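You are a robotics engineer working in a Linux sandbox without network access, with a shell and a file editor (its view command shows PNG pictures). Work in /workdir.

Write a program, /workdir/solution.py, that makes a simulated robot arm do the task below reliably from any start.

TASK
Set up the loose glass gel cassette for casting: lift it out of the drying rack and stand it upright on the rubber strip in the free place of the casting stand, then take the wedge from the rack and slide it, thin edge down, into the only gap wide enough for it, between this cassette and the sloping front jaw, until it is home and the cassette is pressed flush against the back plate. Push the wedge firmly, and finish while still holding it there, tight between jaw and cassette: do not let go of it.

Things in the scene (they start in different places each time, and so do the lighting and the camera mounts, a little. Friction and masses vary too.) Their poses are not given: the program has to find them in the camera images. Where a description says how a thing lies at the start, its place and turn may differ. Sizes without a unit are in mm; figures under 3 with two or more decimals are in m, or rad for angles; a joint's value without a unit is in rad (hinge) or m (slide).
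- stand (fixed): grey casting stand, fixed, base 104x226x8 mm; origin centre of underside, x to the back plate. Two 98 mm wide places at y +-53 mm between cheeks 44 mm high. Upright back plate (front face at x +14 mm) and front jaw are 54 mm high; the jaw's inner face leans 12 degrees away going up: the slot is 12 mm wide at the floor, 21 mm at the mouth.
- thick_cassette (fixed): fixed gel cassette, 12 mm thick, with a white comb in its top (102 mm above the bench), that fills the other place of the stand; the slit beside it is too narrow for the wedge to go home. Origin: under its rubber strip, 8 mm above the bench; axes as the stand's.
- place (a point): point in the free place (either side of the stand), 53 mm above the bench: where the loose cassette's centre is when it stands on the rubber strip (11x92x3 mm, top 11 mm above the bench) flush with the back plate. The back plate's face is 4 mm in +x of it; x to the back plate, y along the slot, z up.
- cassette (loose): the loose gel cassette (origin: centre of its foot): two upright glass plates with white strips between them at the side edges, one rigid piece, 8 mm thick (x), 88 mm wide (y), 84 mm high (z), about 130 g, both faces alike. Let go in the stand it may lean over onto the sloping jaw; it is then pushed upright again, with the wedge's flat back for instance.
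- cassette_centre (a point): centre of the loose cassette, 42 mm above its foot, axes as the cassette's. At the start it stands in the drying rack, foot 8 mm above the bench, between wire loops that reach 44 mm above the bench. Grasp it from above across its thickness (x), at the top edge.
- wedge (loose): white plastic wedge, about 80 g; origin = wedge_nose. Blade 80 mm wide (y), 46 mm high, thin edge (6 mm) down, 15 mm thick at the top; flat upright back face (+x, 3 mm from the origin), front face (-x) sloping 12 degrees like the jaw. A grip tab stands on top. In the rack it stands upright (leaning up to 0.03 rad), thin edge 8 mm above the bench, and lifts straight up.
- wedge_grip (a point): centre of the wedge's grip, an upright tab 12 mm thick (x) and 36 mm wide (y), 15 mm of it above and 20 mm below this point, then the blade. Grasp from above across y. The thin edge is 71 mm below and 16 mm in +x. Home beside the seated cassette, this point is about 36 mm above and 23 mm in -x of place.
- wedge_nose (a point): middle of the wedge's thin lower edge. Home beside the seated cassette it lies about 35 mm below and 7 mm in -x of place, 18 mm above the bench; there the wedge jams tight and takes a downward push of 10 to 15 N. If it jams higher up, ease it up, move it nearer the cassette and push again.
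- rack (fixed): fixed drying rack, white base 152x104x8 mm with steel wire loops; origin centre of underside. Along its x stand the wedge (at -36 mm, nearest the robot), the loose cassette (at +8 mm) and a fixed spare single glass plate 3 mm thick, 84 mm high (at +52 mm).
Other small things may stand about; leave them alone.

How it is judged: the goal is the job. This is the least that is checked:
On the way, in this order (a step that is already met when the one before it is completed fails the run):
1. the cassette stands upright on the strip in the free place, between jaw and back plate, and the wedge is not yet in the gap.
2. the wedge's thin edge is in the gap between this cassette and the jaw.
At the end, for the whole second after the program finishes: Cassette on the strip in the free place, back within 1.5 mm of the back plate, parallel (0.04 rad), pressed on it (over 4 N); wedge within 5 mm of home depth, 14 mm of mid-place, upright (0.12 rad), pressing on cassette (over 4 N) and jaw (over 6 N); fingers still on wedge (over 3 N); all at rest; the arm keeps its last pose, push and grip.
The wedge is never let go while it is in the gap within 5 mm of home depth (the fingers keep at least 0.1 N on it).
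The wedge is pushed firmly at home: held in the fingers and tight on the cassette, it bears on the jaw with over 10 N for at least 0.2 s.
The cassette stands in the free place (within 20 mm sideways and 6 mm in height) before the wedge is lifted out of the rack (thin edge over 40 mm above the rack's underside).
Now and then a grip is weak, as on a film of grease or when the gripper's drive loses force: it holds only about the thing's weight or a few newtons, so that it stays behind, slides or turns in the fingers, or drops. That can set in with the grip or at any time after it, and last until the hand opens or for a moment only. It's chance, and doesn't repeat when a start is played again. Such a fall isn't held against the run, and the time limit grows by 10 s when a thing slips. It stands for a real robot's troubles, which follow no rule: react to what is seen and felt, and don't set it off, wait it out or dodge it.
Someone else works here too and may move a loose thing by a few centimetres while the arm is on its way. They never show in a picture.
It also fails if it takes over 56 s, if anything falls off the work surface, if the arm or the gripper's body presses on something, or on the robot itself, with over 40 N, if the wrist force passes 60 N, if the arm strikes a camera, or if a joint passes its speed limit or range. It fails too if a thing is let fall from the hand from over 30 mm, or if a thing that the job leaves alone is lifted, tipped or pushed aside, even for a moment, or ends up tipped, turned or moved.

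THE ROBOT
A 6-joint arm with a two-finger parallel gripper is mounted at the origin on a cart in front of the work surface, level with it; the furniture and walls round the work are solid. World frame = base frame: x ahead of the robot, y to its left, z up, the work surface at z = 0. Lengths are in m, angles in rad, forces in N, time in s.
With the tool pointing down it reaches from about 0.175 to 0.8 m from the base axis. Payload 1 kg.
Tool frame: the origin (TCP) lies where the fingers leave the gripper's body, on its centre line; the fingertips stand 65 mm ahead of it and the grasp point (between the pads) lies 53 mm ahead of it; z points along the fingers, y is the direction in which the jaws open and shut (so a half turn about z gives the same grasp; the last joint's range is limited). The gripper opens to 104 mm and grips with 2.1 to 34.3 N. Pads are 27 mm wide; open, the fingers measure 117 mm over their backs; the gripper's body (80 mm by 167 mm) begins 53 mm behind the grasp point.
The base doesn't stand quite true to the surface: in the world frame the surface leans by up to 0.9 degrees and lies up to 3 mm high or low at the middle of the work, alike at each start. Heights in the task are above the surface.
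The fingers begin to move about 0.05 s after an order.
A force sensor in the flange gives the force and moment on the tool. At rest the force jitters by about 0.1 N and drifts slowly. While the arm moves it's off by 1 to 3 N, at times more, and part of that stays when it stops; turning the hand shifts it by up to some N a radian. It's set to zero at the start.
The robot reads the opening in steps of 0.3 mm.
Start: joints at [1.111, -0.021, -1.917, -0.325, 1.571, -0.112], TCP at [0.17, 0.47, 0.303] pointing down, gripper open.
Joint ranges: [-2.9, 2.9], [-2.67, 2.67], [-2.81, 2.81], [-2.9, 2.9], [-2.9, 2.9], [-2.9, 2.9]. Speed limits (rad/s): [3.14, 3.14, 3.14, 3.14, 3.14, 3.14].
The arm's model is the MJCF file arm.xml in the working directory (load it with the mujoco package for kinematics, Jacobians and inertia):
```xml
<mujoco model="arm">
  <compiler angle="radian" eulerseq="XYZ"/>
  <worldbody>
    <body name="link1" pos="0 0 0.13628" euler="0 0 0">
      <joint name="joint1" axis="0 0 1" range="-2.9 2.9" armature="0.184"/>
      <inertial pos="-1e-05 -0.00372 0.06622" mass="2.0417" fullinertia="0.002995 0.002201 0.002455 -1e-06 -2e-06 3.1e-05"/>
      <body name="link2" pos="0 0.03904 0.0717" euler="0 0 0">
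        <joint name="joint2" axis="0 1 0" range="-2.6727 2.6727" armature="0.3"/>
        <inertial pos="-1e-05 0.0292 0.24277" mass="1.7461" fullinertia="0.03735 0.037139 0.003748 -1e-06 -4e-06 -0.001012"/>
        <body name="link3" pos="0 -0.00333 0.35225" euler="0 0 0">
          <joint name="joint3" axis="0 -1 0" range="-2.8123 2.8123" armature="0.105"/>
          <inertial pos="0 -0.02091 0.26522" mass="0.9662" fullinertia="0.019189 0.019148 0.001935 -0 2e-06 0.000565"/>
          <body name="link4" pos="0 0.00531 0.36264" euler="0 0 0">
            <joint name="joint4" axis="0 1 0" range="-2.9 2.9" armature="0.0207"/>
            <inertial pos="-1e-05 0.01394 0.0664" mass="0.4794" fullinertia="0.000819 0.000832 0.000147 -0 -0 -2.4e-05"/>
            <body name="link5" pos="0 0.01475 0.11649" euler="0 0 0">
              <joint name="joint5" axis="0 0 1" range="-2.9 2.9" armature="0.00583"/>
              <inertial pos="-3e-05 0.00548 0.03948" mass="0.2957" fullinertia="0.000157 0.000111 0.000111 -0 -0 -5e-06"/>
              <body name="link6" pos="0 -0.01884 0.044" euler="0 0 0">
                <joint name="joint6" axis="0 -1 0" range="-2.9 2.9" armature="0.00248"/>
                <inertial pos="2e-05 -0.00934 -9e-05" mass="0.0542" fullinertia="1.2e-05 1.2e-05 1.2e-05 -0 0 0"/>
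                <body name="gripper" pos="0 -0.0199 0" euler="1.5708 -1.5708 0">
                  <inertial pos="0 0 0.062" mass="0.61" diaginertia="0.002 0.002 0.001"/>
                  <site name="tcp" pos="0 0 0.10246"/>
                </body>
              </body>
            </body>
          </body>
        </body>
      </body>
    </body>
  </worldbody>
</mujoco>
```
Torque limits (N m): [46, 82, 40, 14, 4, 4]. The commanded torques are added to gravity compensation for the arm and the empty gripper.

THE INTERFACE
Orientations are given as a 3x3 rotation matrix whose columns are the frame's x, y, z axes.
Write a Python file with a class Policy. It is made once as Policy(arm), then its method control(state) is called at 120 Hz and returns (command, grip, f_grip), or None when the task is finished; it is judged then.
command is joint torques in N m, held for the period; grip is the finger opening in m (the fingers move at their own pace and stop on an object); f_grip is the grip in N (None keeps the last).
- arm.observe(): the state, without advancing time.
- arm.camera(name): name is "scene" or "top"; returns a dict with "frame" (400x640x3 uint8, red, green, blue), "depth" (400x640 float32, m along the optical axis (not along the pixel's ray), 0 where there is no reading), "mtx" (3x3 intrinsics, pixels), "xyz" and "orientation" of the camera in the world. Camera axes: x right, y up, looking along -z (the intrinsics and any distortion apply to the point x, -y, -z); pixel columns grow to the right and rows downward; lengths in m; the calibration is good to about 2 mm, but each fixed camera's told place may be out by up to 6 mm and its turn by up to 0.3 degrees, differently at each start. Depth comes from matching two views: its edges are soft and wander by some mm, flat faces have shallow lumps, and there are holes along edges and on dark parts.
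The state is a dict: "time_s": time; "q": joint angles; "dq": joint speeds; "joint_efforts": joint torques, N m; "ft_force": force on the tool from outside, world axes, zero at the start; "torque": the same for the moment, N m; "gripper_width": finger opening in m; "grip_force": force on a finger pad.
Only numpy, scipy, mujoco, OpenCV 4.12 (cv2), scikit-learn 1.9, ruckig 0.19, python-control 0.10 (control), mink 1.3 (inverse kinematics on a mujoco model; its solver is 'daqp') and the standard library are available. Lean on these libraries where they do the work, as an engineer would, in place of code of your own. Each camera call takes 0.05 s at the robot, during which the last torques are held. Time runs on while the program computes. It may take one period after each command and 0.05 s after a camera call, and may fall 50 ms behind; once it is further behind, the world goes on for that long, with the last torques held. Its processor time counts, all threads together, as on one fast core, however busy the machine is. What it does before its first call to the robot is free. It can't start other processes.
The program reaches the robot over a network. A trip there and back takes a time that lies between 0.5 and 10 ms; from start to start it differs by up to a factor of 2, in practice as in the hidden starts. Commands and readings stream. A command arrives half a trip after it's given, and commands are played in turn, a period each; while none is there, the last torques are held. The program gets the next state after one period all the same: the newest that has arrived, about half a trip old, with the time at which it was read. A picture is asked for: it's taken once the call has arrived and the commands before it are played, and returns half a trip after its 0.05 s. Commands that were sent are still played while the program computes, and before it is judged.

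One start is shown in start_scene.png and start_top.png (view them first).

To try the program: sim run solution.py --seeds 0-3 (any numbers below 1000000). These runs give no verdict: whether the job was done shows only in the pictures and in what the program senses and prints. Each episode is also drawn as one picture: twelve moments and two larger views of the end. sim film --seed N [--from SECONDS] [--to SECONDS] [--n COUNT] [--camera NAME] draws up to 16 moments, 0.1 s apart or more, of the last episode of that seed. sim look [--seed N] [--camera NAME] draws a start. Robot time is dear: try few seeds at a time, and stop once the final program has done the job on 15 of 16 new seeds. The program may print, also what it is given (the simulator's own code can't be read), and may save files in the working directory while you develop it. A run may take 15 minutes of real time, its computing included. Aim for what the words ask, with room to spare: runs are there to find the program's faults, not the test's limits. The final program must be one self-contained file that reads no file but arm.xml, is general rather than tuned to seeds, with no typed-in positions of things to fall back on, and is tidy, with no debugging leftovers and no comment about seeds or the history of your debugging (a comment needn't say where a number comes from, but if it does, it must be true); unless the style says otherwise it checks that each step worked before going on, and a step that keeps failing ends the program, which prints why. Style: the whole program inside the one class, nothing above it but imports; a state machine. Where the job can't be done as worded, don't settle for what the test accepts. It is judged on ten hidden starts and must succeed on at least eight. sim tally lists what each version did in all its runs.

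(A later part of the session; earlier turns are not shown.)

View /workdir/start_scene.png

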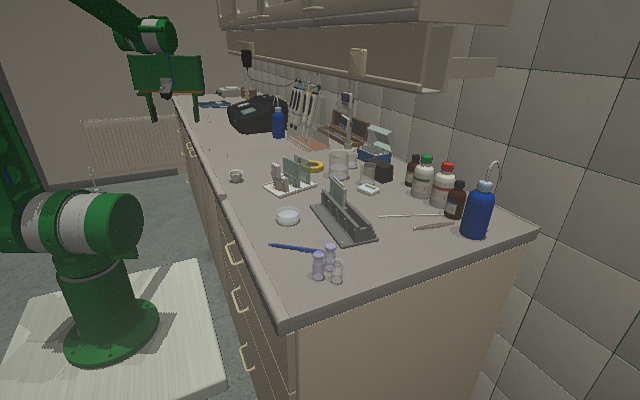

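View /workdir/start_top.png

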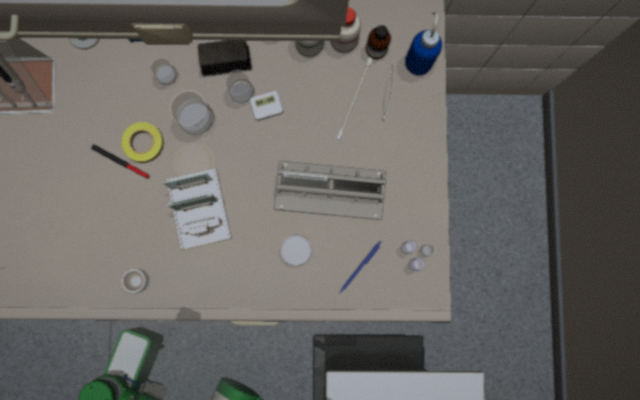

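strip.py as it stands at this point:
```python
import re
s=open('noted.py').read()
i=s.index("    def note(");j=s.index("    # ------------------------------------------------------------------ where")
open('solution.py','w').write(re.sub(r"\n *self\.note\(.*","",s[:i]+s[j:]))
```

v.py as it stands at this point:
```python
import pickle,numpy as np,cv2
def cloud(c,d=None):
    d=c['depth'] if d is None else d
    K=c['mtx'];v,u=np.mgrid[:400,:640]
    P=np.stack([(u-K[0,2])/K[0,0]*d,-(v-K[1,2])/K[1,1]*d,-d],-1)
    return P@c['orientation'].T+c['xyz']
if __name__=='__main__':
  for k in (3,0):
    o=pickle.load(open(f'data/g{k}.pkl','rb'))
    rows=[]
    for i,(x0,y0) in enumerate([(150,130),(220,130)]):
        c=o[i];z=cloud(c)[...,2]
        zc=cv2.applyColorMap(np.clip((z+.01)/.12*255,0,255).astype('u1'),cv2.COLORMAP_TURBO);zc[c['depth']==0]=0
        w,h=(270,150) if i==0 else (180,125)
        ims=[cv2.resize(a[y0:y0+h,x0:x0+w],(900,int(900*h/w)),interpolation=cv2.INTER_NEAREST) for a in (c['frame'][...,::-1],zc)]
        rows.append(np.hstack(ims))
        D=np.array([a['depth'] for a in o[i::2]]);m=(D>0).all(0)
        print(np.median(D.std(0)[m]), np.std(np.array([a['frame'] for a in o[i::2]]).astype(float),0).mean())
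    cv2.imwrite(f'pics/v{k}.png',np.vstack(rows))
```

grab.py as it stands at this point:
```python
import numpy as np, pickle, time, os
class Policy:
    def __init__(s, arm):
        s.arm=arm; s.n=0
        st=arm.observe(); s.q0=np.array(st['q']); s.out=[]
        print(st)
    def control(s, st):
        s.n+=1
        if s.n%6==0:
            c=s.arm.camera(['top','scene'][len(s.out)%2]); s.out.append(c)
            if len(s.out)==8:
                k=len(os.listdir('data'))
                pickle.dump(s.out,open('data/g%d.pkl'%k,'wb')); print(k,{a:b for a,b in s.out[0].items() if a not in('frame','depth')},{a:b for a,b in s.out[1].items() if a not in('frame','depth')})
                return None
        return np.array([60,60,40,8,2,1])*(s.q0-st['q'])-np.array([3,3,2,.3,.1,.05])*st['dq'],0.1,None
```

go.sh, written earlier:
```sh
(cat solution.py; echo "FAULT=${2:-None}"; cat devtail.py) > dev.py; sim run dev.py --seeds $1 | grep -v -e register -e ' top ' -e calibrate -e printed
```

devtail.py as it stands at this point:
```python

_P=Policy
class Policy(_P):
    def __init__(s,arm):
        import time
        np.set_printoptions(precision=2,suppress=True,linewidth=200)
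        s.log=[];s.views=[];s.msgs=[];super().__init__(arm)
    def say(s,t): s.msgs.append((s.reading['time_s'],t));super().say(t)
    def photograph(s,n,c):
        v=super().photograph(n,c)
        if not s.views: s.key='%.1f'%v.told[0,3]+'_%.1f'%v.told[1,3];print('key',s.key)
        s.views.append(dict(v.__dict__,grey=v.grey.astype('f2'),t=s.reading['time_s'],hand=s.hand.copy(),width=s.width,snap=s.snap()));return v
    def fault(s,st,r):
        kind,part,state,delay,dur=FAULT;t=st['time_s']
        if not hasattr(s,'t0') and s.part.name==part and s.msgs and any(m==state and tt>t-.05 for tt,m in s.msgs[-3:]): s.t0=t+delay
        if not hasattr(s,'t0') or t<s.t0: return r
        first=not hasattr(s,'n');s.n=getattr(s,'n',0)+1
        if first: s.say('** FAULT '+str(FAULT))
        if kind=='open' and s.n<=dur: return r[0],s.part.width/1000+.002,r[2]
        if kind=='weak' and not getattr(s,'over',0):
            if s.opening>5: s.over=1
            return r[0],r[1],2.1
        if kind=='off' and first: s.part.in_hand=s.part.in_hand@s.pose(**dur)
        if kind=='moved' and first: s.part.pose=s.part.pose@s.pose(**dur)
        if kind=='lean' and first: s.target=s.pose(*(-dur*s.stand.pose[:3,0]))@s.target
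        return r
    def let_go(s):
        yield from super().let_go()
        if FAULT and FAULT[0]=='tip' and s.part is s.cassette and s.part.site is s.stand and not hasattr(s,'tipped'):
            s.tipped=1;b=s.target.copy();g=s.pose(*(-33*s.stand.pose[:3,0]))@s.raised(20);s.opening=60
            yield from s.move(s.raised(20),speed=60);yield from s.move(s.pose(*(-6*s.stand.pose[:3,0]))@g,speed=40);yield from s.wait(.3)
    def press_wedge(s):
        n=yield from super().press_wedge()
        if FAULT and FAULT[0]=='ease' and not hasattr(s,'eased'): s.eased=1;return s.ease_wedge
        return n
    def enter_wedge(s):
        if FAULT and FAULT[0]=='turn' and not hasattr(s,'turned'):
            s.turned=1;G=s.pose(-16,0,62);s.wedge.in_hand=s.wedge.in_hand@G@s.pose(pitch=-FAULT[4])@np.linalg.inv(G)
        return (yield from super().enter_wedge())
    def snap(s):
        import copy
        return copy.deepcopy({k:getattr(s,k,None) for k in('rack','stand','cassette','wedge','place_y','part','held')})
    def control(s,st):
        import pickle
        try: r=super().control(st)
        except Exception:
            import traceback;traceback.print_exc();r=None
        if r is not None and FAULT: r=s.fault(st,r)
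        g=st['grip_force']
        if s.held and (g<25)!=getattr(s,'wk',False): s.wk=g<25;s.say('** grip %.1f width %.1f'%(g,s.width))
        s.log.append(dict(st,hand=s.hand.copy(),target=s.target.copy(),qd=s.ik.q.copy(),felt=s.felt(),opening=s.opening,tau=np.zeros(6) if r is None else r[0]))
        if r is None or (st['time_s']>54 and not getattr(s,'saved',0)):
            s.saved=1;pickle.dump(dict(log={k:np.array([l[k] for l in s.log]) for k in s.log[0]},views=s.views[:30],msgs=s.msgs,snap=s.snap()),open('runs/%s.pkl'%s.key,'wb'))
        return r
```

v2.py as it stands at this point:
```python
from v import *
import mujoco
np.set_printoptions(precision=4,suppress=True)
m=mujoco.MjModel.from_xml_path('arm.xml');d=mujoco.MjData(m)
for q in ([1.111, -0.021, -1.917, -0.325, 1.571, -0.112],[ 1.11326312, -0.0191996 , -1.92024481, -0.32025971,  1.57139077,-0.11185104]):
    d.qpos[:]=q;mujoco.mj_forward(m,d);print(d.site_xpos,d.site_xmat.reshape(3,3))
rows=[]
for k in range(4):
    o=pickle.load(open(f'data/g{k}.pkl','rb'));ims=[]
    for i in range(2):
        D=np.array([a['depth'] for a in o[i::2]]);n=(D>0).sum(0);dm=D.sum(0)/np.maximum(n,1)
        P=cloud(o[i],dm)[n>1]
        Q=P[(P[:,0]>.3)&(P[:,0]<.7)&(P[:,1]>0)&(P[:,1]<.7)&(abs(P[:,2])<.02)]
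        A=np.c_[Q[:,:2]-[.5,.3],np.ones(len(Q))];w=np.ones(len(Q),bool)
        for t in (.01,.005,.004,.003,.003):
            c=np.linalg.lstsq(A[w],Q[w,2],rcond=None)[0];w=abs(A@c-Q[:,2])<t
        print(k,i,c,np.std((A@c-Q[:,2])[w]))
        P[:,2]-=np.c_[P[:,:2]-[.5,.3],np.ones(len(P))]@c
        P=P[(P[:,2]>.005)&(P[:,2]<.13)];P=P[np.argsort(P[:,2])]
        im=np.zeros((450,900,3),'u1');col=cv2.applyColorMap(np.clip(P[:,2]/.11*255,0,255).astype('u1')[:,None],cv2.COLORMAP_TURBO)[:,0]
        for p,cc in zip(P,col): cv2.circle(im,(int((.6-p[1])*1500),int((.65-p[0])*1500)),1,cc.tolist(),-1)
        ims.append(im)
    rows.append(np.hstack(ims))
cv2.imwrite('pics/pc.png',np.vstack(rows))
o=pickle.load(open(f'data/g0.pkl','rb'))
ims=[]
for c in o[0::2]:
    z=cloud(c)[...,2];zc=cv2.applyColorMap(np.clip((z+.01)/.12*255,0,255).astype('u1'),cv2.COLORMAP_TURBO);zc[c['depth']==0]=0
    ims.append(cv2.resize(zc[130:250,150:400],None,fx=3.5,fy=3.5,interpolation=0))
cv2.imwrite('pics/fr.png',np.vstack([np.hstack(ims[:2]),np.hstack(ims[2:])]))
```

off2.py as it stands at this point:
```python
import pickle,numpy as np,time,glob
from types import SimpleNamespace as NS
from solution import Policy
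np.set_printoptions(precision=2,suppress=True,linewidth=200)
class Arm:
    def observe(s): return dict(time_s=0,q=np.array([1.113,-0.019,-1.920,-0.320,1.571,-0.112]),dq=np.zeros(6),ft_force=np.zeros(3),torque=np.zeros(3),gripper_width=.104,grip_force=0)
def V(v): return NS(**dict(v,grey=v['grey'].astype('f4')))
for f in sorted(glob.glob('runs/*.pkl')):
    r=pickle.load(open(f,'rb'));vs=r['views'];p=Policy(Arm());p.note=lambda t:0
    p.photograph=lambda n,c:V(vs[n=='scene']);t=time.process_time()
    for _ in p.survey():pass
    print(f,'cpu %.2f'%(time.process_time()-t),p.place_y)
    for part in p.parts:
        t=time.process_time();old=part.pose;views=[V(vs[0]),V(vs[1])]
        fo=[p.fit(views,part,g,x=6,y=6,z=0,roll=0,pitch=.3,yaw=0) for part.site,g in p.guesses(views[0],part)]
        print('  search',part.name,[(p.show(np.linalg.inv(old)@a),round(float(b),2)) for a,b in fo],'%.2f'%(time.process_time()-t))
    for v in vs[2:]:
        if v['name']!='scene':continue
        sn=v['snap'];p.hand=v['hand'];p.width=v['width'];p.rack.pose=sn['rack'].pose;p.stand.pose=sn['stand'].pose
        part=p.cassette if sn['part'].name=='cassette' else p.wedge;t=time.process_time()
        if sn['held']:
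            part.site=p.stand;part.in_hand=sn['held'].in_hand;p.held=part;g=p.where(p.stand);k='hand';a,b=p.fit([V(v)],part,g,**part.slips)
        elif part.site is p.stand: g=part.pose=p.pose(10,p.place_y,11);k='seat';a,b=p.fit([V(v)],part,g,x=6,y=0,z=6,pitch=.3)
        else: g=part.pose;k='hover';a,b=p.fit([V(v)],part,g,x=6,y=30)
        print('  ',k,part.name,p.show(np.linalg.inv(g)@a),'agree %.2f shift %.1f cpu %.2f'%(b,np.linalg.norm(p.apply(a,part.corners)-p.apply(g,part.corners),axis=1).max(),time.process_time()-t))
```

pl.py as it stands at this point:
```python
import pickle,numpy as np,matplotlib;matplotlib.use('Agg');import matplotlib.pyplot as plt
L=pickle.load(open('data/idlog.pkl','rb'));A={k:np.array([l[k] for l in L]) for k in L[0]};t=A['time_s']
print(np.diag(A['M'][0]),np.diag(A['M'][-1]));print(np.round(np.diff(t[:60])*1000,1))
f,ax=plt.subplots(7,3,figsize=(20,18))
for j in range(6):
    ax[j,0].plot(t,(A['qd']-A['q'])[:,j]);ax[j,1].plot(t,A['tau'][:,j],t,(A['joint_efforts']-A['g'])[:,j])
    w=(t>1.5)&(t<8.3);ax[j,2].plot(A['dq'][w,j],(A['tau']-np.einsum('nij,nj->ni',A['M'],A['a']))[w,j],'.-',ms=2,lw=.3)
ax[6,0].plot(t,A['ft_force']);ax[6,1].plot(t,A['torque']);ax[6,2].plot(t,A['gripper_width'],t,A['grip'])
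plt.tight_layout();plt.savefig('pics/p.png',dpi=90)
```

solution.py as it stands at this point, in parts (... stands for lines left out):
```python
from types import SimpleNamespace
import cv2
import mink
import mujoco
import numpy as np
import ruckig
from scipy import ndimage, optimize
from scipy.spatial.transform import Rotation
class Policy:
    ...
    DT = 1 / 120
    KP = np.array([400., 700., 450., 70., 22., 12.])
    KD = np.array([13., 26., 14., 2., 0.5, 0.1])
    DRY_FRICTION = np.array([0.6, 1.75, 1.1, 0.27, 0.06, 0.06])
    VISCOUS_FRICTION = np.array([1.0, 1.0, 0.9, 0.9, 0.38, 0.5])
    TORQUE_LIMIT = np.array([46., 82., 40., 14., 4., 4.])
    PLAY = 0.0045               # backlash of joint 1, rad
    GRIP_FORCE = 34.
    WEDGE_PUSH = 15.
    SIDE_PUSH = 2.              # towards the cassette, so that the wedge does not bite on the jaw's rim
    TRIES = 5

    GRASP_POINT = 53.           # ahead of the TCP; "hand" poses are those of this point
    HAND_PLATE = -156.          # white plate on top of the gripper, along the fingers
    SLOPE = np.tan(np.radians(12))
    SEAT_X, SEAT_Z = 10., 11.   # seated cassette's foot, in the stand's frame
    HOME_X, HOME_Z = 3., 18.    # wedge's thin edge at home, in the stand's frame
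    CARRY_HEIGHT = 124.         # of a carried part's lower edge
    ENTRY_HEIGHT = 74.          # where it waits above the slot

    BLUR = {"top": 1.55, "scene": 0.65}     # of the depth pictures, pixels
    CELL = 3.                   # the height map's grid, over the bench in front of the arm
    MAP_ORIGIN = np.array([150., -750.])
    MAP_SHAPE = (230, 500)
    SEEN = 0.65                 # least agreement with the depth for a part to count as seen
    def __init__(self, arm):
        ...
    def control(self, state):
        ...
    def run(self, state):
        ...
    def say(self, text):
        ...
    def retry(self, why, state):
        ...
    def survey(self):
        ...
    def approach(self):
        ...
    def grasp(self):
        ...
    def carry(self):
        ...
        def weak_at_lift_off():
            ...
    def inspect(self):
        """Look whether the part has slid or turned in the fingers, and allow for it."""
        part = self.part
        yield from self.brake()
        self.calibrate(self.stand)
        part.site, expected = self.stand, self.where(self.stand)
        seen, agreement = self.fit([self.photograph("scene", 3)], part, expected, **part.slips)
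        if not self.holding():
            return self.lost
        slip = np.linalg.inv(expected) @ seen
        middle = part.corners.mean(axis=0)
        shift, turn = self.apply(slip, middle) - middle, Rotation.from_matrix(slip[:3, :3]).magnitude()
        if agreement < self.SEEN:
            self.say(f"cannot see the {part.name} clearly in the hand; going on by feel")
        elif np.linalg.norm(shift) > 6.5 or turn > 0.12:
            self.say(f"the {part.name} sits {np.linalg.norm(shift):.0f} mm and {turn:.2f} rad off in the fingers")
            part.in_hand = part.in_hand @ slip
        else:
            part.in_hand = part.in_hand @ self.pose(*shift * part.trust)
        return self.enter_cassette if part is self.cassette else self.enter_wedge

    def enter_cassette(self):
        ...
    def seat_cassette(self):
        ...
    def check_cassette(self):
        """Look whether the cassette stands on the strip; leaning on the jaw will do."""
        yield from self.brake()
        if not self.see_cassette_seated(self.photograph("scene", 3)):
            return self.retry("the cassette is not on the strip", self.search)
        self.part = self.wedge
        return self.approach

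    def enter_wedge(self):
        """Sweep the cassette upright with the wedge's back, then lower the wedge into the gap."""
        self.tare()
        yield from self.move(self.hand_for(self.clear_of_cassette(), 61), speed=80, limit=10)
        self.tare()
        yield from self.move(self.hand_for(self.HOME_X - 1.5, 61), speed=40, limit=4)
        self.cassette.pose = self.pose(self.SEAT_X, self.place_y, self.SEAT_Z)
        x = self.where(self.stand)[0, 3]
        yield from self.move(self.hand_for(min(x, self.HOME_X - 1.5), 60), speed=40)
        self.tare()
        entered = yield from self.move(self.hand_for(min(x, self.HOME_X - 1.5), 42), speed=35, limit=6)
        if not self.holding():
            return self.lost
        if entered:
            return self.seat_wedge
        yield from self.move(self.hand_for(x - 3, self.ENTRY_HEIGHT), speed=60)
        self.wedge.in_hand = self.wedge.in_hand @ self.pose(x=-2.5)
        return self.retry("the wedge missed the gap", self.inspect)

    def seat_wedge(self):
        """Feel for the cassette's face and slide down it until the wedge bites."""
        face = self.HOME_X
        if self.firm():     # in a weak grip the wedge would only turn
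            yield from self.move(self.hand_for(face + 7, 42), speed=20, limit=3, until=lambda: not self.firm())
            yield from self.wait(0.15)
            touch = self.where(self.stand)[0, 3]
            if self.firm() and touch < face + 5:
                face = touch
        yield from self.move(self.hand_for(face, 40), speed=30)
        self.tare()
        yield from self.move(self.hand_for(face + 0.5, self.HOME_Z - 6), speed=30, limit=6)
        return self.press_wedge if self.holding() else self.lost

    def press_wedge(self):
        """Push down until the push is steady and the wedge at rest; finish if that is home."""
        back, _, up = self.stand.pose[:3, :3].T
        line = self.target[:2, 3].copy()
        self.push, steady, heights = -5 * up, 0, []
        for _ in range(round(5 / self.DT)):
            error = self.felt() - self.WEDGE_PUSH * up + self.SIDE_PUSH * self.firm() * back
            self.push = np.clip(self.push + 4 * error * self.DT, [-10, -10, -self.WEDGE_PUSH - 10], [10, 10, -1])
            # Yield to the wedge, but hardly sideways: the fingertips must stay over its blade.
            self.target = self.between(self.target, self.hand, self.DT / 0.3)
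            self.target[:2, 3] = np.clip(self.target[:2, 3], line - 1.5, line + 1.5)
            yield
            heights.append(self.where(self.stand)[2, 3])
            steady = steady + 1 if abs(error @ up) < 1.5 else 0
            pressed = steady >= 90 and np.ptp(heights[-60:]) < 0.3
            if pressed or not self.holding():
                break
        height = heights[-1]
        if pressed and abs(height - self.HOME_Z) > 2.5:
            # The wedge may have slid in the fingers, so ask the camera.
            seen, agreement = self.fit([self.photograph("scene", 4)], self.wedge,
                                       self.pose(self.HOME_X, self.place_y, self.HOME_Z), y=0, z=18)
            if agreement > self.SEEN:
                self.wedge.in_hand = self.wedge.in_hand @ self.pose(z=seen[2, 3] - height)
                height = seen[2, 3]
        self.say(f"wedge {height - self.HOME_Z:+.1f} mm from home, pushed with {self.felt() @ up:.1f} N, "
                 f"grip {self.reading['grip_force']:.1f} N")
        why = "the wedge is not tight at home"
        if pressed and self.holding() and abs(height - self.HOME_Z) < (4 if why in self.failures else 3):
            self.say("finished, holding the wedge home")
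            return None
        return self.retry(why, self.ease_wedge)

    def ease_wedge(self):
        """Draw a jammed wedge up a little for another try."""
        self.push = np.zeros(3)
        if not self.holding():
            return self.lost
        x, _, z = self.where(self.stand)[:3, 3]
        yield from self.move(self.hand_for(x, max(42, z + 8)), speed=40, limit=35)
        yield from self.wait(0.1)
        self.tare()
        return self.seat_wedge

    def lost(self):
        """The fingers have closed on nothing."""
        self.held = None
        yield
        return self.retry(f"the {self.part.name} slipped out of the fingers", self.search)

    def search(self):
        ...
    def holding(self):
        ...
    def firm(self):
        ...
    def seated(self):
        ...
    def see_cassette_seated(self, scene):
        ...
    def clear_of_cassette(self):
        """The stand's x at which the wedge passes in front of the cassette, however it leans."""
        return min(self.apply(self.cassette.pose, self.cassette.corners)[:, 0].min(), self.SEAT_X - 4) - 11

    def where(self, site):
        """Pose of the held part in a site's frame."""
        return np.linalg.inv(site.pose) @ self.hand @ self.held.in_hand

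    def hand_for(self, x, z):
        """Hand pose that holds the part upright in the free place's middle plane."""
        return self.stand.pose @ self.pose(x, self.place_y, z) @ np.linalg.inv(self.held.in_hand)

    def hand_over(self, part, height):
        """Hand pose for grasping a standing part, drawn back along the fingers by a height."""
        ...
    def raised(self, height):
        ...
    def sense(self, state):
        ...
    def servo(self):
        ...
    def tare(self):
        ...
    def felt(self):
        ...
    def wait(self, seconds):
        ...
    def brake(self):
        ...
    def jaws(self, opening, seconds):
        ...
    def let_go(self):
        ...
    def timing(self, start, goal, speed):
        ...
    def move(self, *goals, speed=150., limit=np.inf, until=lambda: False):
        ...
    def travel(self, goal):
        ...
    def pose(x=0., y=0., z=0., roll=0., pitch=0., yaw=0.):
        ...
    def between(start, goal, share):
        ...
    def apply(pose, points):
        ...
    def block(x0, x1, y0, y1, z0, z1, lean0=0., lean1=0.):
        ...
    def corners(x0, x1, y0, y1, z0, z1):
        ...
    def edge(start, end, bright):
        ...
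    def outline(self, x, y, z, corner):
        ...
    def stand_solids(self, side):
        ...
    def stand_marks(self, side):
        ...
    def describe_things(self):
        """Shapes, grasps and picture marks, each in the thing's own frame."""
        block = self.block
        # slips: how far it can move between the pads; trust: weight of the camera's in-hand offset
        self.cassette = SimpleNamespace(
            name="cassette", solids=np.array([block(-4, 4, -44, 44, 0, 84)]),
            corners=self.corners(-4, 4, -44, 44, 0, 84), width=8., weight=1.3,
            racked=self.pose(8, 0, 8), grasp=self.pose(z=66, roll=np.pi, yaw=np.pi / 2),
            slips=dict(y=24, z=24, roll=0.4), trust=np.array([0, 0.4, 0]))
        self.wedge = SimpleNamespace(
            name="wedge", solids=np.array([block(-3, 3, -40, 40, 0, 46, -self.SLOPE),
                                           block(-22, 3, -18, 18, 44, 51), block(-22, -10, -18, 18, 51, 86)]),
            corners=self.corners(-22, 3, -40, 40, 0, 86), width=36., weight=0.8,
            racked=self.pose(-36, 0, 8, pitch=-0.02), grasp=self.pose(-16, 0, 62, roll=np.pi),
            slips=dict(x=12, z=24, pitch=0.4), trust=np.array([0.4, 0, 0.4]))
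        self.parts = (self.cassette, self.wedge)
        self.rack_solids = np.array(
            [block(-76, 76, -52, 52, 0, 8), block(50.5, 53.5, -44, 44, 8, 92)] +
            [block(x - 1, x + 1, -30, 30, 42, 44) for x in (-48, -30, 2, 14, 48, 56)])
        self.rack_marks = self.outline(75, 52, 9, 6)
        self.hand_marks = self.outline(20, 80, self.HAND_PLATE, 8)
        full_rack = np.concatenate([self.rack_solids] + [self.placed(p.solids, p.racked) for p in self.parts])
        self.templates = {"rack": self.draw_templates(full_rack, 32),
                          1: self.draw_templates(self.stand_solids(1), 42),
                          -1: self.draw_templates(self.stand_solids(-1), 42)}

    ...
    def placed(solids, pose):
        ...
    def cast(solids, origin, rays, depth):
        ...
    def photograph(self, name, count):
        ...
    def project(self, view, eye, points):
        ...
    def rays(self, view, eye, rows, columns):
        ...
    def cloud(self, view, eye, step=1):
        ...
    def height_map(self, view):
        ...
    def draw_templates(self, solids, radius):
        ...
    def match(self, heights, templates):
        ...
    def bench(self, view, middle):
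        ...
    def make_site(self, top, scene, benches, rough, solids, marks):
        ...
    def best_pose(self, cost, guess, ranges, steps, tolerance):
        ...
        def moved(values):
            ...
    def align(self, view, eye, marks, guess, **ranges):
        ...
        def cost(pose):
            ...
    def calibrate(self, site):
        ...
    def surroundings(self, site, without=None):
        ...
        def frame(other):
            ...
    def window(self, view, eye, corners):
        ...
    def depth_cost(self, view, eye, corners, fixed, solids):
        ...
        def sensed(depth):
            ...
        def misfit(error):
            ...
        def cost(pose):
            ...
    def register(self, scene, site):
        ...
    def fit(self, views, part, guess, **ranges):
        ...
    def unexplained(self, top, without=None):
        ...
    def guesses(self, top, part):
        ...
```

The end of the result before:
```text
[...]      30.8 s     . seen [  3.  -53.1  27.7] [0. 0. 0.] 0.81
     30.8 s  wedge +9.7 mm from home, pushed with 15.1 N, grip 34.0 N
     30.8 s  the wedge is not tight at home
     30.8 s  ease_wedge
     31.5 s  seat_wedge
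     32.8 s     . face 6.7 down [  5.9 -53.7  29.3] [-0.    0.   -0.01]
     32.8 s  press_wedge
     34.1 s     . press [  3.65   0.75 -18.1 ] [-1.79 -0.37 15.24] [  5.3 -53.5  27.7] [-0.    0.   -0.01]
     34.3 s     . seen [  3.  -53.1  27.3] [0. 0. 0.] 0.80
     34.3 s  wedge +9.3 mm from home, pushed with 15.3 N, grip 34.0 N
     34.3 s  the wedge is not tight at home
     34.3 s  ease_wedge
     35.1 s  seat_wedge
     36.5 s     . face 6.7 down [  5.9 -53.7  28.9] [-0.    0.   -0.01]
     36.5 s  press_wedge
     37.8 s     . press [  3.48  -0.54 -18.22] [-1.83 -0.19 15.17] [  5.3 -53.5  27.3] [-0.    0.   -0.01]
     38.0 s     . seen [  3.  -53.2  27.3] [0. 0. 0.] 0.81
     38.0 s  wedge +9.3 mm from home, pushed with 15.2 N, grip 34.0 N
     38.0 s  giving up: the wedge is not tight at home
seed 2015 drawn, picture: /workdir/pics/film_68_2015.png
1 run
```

```bash
cd /workdir; python - <<'E'
s=open('noted.py').read()
def rep(a,b):
    global s
    assert s.count(a)==1,a
    s=s.replace(a,b)
def sub(a,b,new):
    global s
    i=s.index(a);j=s.index(b,i);s=s[:i]+new+s[j:]
rep("    CARRY_HEIGHT =","""    NOSE_FIRST = -0.04          # wedge's pitch going in: a touch above the back plate would lever the cassette
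    CARRY_HEIGHT =""")
rep('self.fit([self.photograph("scene", 3)], part, expected','self.fit([self.photograph("scene", 5)], part, expected')
rep("turn > 0.12:","turn > part.doubt:")
rep("self.pose(*shift * part.trust)","self.between(np.eye(4), slip, 0.5)")
rep("        else:\n            part.in_hand = part.in_hand @ self.between","        else:       # this small, it may as well be the camera's error\n            part.in_hand = part.in_hand @ self.between")
rep("trust=np.array([0, 0.4, 0])","doubt=0.12")
rep("trust=np.array([0.4, 0, 0.4])","doubt=0.05")
rep("trust: weight of the camera's in-hand offset","doubt: how far the camera may misjudge its turn")
rep("def hand_for(self, x, z):","def hand_for(self, x, z, pitch=0.):")
rep("holds the part upright in the free place's middle plane","holds the part's origin at x, z of the stand, in the middle of the free place")
rep("self.pose(x, self.place_y, z) @","self.pose(x, self.place_y, z, pitch=pitch) @")
rep('''{turn:.2f} {agreement:.2f}")''','''{Rotation.from_matrix(slip[:3, :3]).as_rotvec()} {agreement:.2f}")''')
sub("    def enter_wedge","    def press_wedge",'''    def enter_wedge(self):
        """Sweep the cassette upright with the wedge's back, then lower the wedge into the gap."""
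        self.tare()
        yield from self.move(self.hand_for(self.clear_of_cassette(), 61, self.NOSE_FIRST), speed=80, limit=10)
        self.tare()
        yield from self.move(self.hand_for(self.HOME_X - 1.5, 61, self.NOSE_FIRST), speed=40, limit=4)
        self.cassette.pose = self.pose(self.SEAT_X, self.place_y, self.SEAT_Z)
        x = min(self.where(self.stand)[0, 3], self.HOME_X - 1.5)
        yield from self.move(self.hand_for(x, 60, self.NOSE_FIRST), speed=40)
        self.tare()
        yield from self.move(self.hand_for(x, 36, self.NOSE_FIRST), speed=35, limit=6)
        if not self.holding():
            return self.lost
        if self.where(self.stand)[2, 3] < 48:
            return self.seat_wedge
        yield from self.move(self.hand_for(x - 3, self.ENTRY_HEIGHT), speed=60)
        self.wedge.in_hand = self.wedge.in_hand @ self.pose(x=-2.5)
        return self.retry("the wedge missed the gap", self.inspect)

    def seat_wedge(self):
        """Feel for the cassette's face with the thin edge and slide down it until the wedge bites."""
        x, _, z = self.where(self.stand)[:3, 3]
        face = self.HOME_X
        if self.firm():     # in a weak grip the wedge would only turn
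            yield from self.move(self.hand_for(x, z, self.NOSE_FIRST), speed=40)
            self.tare()
            yield from self.move(self.hand_for(face + 7, z, self.NOSE_FIRST), speed=20, limit=3,
                                 until=lambda: not self.firm())
            yield from self.wait(0.15)
            if self.firm():
                face = np.clip(self.where(self.stand)[0, 3], face - 2, face + 2)
        yield from self.move(self.hand_for(face, z, self.NOSE_FIRST), speed=30)
        self.tare()
        yield from self.move(self.hand_for(face, self.HOME_Z + 5), self.hand_for(face + 0.5, self.HOME_Z - 6),
                             speed=30, limit=6)
        self.note(f"face {face:.1f} down {self.show(self.where(self.stand))}")
        return self.press_wedge if self.holding() else self.lost

''')
sub("    def ease_wedge","    def lost",'''    def ease_wedge(self):
        """Ease a jammed wedge up, nudge the cassette's foot back with it, and draw it out for another look."""
        self.push = np.zeros(3)
        x, _, z = self.where(self.stand)[:3, 3]
        yield from self.move(self.hand_for(x, z + 4, self.NOSE_FIRST), speed=30, limit=35)
        yield from self.wait(0.1)
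        self.tare()
        yield from self.move(self.hand_for(x + 8, z + 6, self.NOSE_FIRST), speed=20, limit=4)
        yield from self.move(self.hand_for(self.HOME_X - 1, z + 18, self.NOSE_FIRST),
                             self.hand_for(self.clear_of_cassette(), self.ENTRY_HEIGHT), speed=50, limit=35)
        return self.inspect if self.holding() else self.lost

''')
open('noted.py','w').write(s)
s=open('devtail.py').read()
s=s.replace("    def snap(s):","""    def inspect(s):
        if FAULT and FAULT[0]=='turn0' and s.part is s.wedge and not hasattr(s,'turned'):
            s.turned=1;G=s.pose(-16,0,62);s.wedge.in_hand=s.wedge.in_hand@G@s.pose(pitch=-FAULT[4])@np.linalg.inv(G)
        return (yield from super().inspect())
    def snap(s):""")
open('devtail.py','w').write(s)
E
python strip.py; awk 'length>120' solution.py
f(){ sh go.sh $1 "$2" | sed -n '1,2p;/wedge scene/,$p' | grep -v -e drawn -e '1 run'; }
f 2015 "('turn','x','x',0,0.07)"; f 2010 "('turn0','x','x',0,0.07)"; f 31 "('turn','x','x',0,0.12)"; f 32 "('turn','x','x',0,-0.04)"
```

```text
seed 2015: ran (33.37 s, 0.89 s of it while the program computed)
  peaks (forces smoothed over 0.04 s; joint_speed as a share of its limit): {'wrist_N': 18.24, 'joint_speed': 0.7}
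     14.2 s     . wedge scene [-0.21  0.64  0.  ] 0.94
     15.2 s  grasp
     15.9 s  carry
     18.0 s  inspect
     18.4 s     . in hand [ 0.23 -0.    2.24] [ 0. -0.  0.] 0.94
     18.4 s  enter_wedge
     20.7 s  seat_wedge
     22.6 s     . face 5.0 down [  5.9 -53.9  25.6] [-0.   -0.01 -0.01]
     22.6 s  press_wedge
     24.0 s     . press [  2.95   0.53 -17.66] [-1.78 -0.33 14.9 ] [  5.4 -53.8  24.4] [-0.   -0.01 -0.01]
     24.2 s     . seen [  3.  -53.1  25.7] [0. 0. 0.] 0.82
     24.2 s  wedge +7.7 mm from home, pushed with 14.9 N, grip 34.0 N
     24.2 s  the wedge is not tight at home
     24.2 s  ease_wedge
     26.2 s  inspect
     26.6 s     . in hand [-1.06  0.   -1.48] [-0.    0.07 -0.  ] 0.95
     26.6 s  the wedge sits 2 mm and 0.07 rad off in the fingers
     26.6 s  enter_wedge
     28.9 s  seat_wedge
     30.7 s     . face 3.8 down [  3.8 -53.8  18.3] [-0.    0.   -0.01]
     30.7 s  press_wedge
     32.1 s     . press [  4.81   0.04 -18.25] [-1.3  -0.25 14.72] [  3.7 -53.8  18.3] [-0.    0.   -0.01]
     32.1 s  wedge +0.3 mm from home, pushed with 14.7 N, grip 34.0 N
     32.1 s  finished, holding the wedge home
seed 2010: ran (25.41 s, 0.68 s of it while the program computed)
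  peaks (forces smoothed over 0.04 s; joint_speed as a share of its limit): {'wrist_N': 18.83, 'joint_speed': 0.63}
     14.6 s     . wedge scene [0.38 1.72 0.  ] 0.90
     15.6 s  grasp
     16.4 s  carry
     18.4 s  inspect
     18.8 s     . in hand [-0.61  0.    1.83] [-0.    0.06 -0.  ] 0.96
     18.8 s  the wedge sits 2 mm and 0.06 rad off in the fingers
     18.8 s  enter_wedge
     21.1 s  seat_wedge
     22.8 s     . face 4.2 down [  3.4 -53.6  20.1] [-0.  0. -0.]
     22.8 s  press_wedge
     24.1 s     . press [  3.55   0.08 -18.37] [-1.68 -0.26 15.07] [  3.1 -53.5  18.8] [-0.  0. -0.]
     24.1 s  wedge +0.8 mm from home, pushed with 15.1 N, grip 34.0 N
     24.1 s  finished, holding the wedge home
seed 31: ran (34.0 s, 0.8 s of it while the program computed)
  peaks (forces smoothed over 0.04 s; joint_speed as a share of its limit): {'wrist_N': 15.75, 'joint_speed': 0.66}
     14.0 s     . wedge scene [ 1.07 -0.19  0.  ] 0.85
     14.9 s  grasp
     15.7 s  carry
     17.7 s  inspect
     18.0 s     . in hand [ 1.08  0.   -0.71] [-0.    0.01 -0.  ] 0.92
     18.0 s  enter_wedge
     20.3 s  seat_wedge
     22.4 s     . face 5.0 down [ 8.3 53.  30. ] [-0.   -0.02  0.  ]
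     22.4 s  press_wedge
     23.9 s     . press [  3.99  -1.7  -20.73] [-2.5   0.03 15.7 ] [ 7.9 52.8 28.6] [-0.01 -0.02  0.  ]
     24.1 s     . seen [ 3.  52.6 28.7] [0. 0. 0.] 0.67
     24.1 s  wedge +10.7 mm from home, pushed with 15.8 N, grip 34.0 N
     24.1 s  the wedge is not tight at home
     24.1 s  ease_wedge
     26.1 s  inspect
     26.5 s     . in hand [-2.39  0.   -1.02] [0.   0.13 0.  ] 0.92
     26.5 s  the wedge sits 3 mm and 0.13 rad off in the fingers
     26.5 s  enter_wedge
     28.7 s  seat_wedge
     30.3 s     . face 1.9 down [ 3.5 53.9 20.8] [-0.   -0.01  0.  ]
     30.3 s  press_wedge
     32.7 s     . press [ 10.     0.45 -20.21] [-1.71 -0.04 15.35] [ 4.  53.9 18.9] [-0. -0.  0.]
     32.7 s  wedge +0.9 mm from home, pushed with 15.3 N, grip 34.0 N
     32.7 s  finished, holding the wedge home
seed 32: stopped at 6.96 s: the arm or the gripper's body pressed on something with over 40 N (gripper body/arm wrist3 on service_duct_c0) (6.96 s, 0.45 s of it while the program computed)
  peaks (forces smoothed over 0.04 s; joint_speed as a share of its limit): {'wrist_N': 41.12, 'joint_speed': 0.88}
```

```bash
cd /workdir; sim film --seed 32 --from 5.4 --to 7 --n 6 --camera scene; cp $(ls -t pics/film_*_32.png|head -1) pics/f32.png; cp $(ls -t pics/part_*_32.png|head -1) pics/p32.png; cat > duct.py <<'E'
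import pickle,numpy as np,glob,matplotlib;matplotlib.use('Agg');import matplotlib.pyplot as plt
from v import cloud
f,ax=plt.subplots(1,3,figsize=(21,9))
o=pickle.load(open('data/g0.pkl','rb'))
for c,col in((o[0],'b'),(o[1],'r')):
    P=cloud(c)[c['depth']>0];P=P[(P[:,0]>.3)&(P[:,0]<1.1)&(P[:,1]>-.3)&(P[:,1]<.8)&(P[:,2]>-.05)&(P[:,2]<.9)]
    ax[0].plot(P[:,0],P[:,2],col+',');Q=P[(P[:,2]>.22)&(P[:,2]<.5)];ax[1].plot(Q[:,0],Q[:,1],col+',')
for g in glob.glob('runs/*.pkl'):
    r=pickle.load(open(g,'rb'));s=r['snap'];p=s['stand'].pose@[10,s['place_y'],0,1];ax[2].plot(p[0],p[1],'ro');ax[2].plot(*s['rack'].pose[:2,3],'bo')
for a in ax:a.grid();a.axis('equal')
plt.tight_layout();plt.savefig('pics/p.png',dpi=90)
E
python duct.py
```

View /workdir/pics/f32.png

View /workdir/pics/p.png

```text
picture: /workdir/pics/part_3_32.png
```

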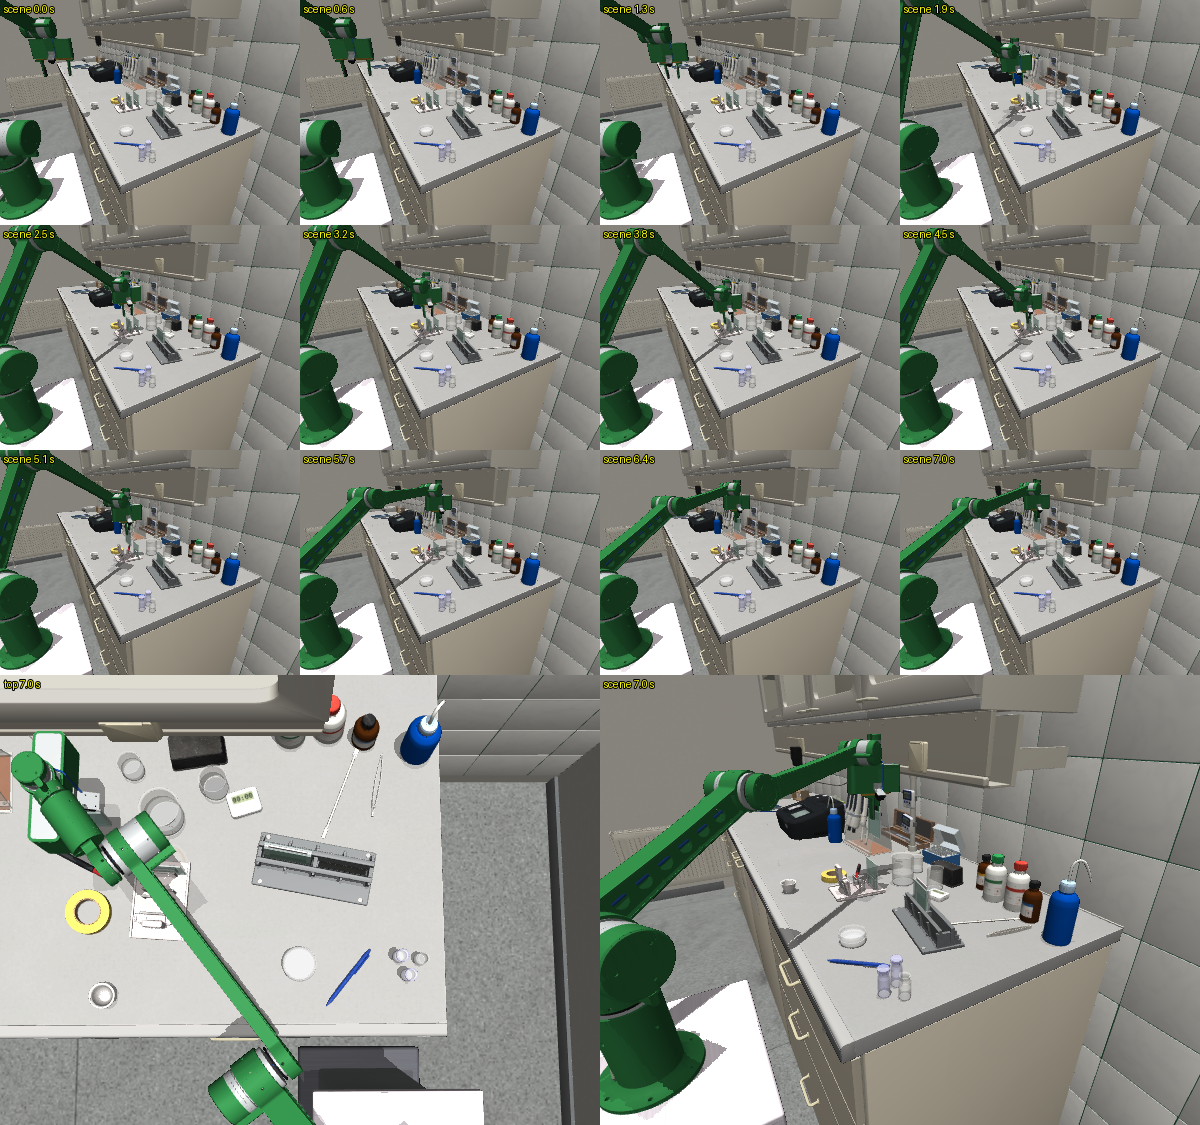

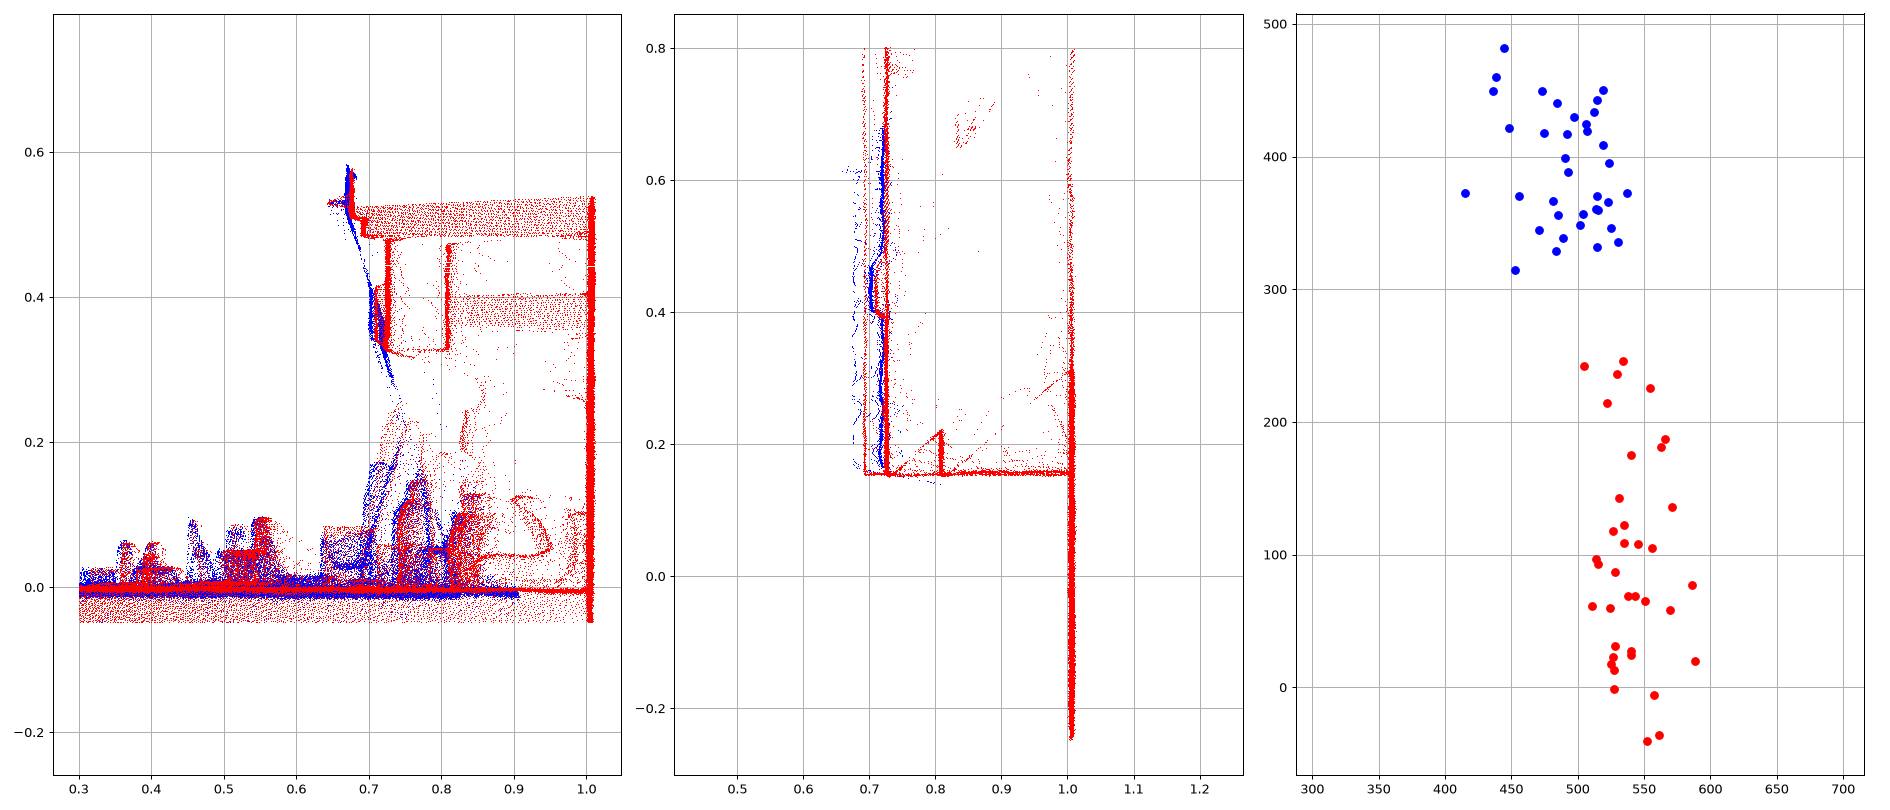

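```bash
cd /workdir; sim run grab.py --seeds 32 | head -3; cat > off3.py <<'E'
exec(open('off.py').read().split('sets=')[0])
import glob,os,cv2,matplotlib;matplotlib.use('Agg');import matplotlib.pyplot as plt
f=max(glob.glob('data/g*.pkl'),key=os.path.getmtime);print(f);p=Policy(Arm(pickle.load(open(f,'rb'))));h=p.height_map(p.photograph('top',4))
f,ax=plt.subplots(2,1,figsize=(18,16));ax[0].imshow(h)
for k in p.templates:print(k,p.match(h,p.templates[k]))
ax[1].imshow(np.max([cv2.matchTemplate(h,t,cv2.TM_CCOEFF_NORMED) for s in(1,-1) for _,t in p.templates[s]],0));plt.savefig('pics/p.png',dpi=70)
E
python off3.py
```

View /workdir/pics/p.png

```text
seed 32: ran (2.1 s)
  peaks (forces smoothed over 0.04 s; joint_speed as a share of its limit): {'wrist_N': 0.55, 'joint_speed': 0.04}
  printed:
data/g10.pkl
rack (0.9381187558174133, (np.float64(513.0), np.float64(462.0), np.float64(-0.06981317007977318)))
1 (0.76216059923172, (np.float64(696.0), np.float64(510.0), np.float64(-0.06981317007977318)))
-1 (0.7347708940505981, (np.float64(696.0), np.float64(399.0), np.float64(0.06981317007977318)))
```

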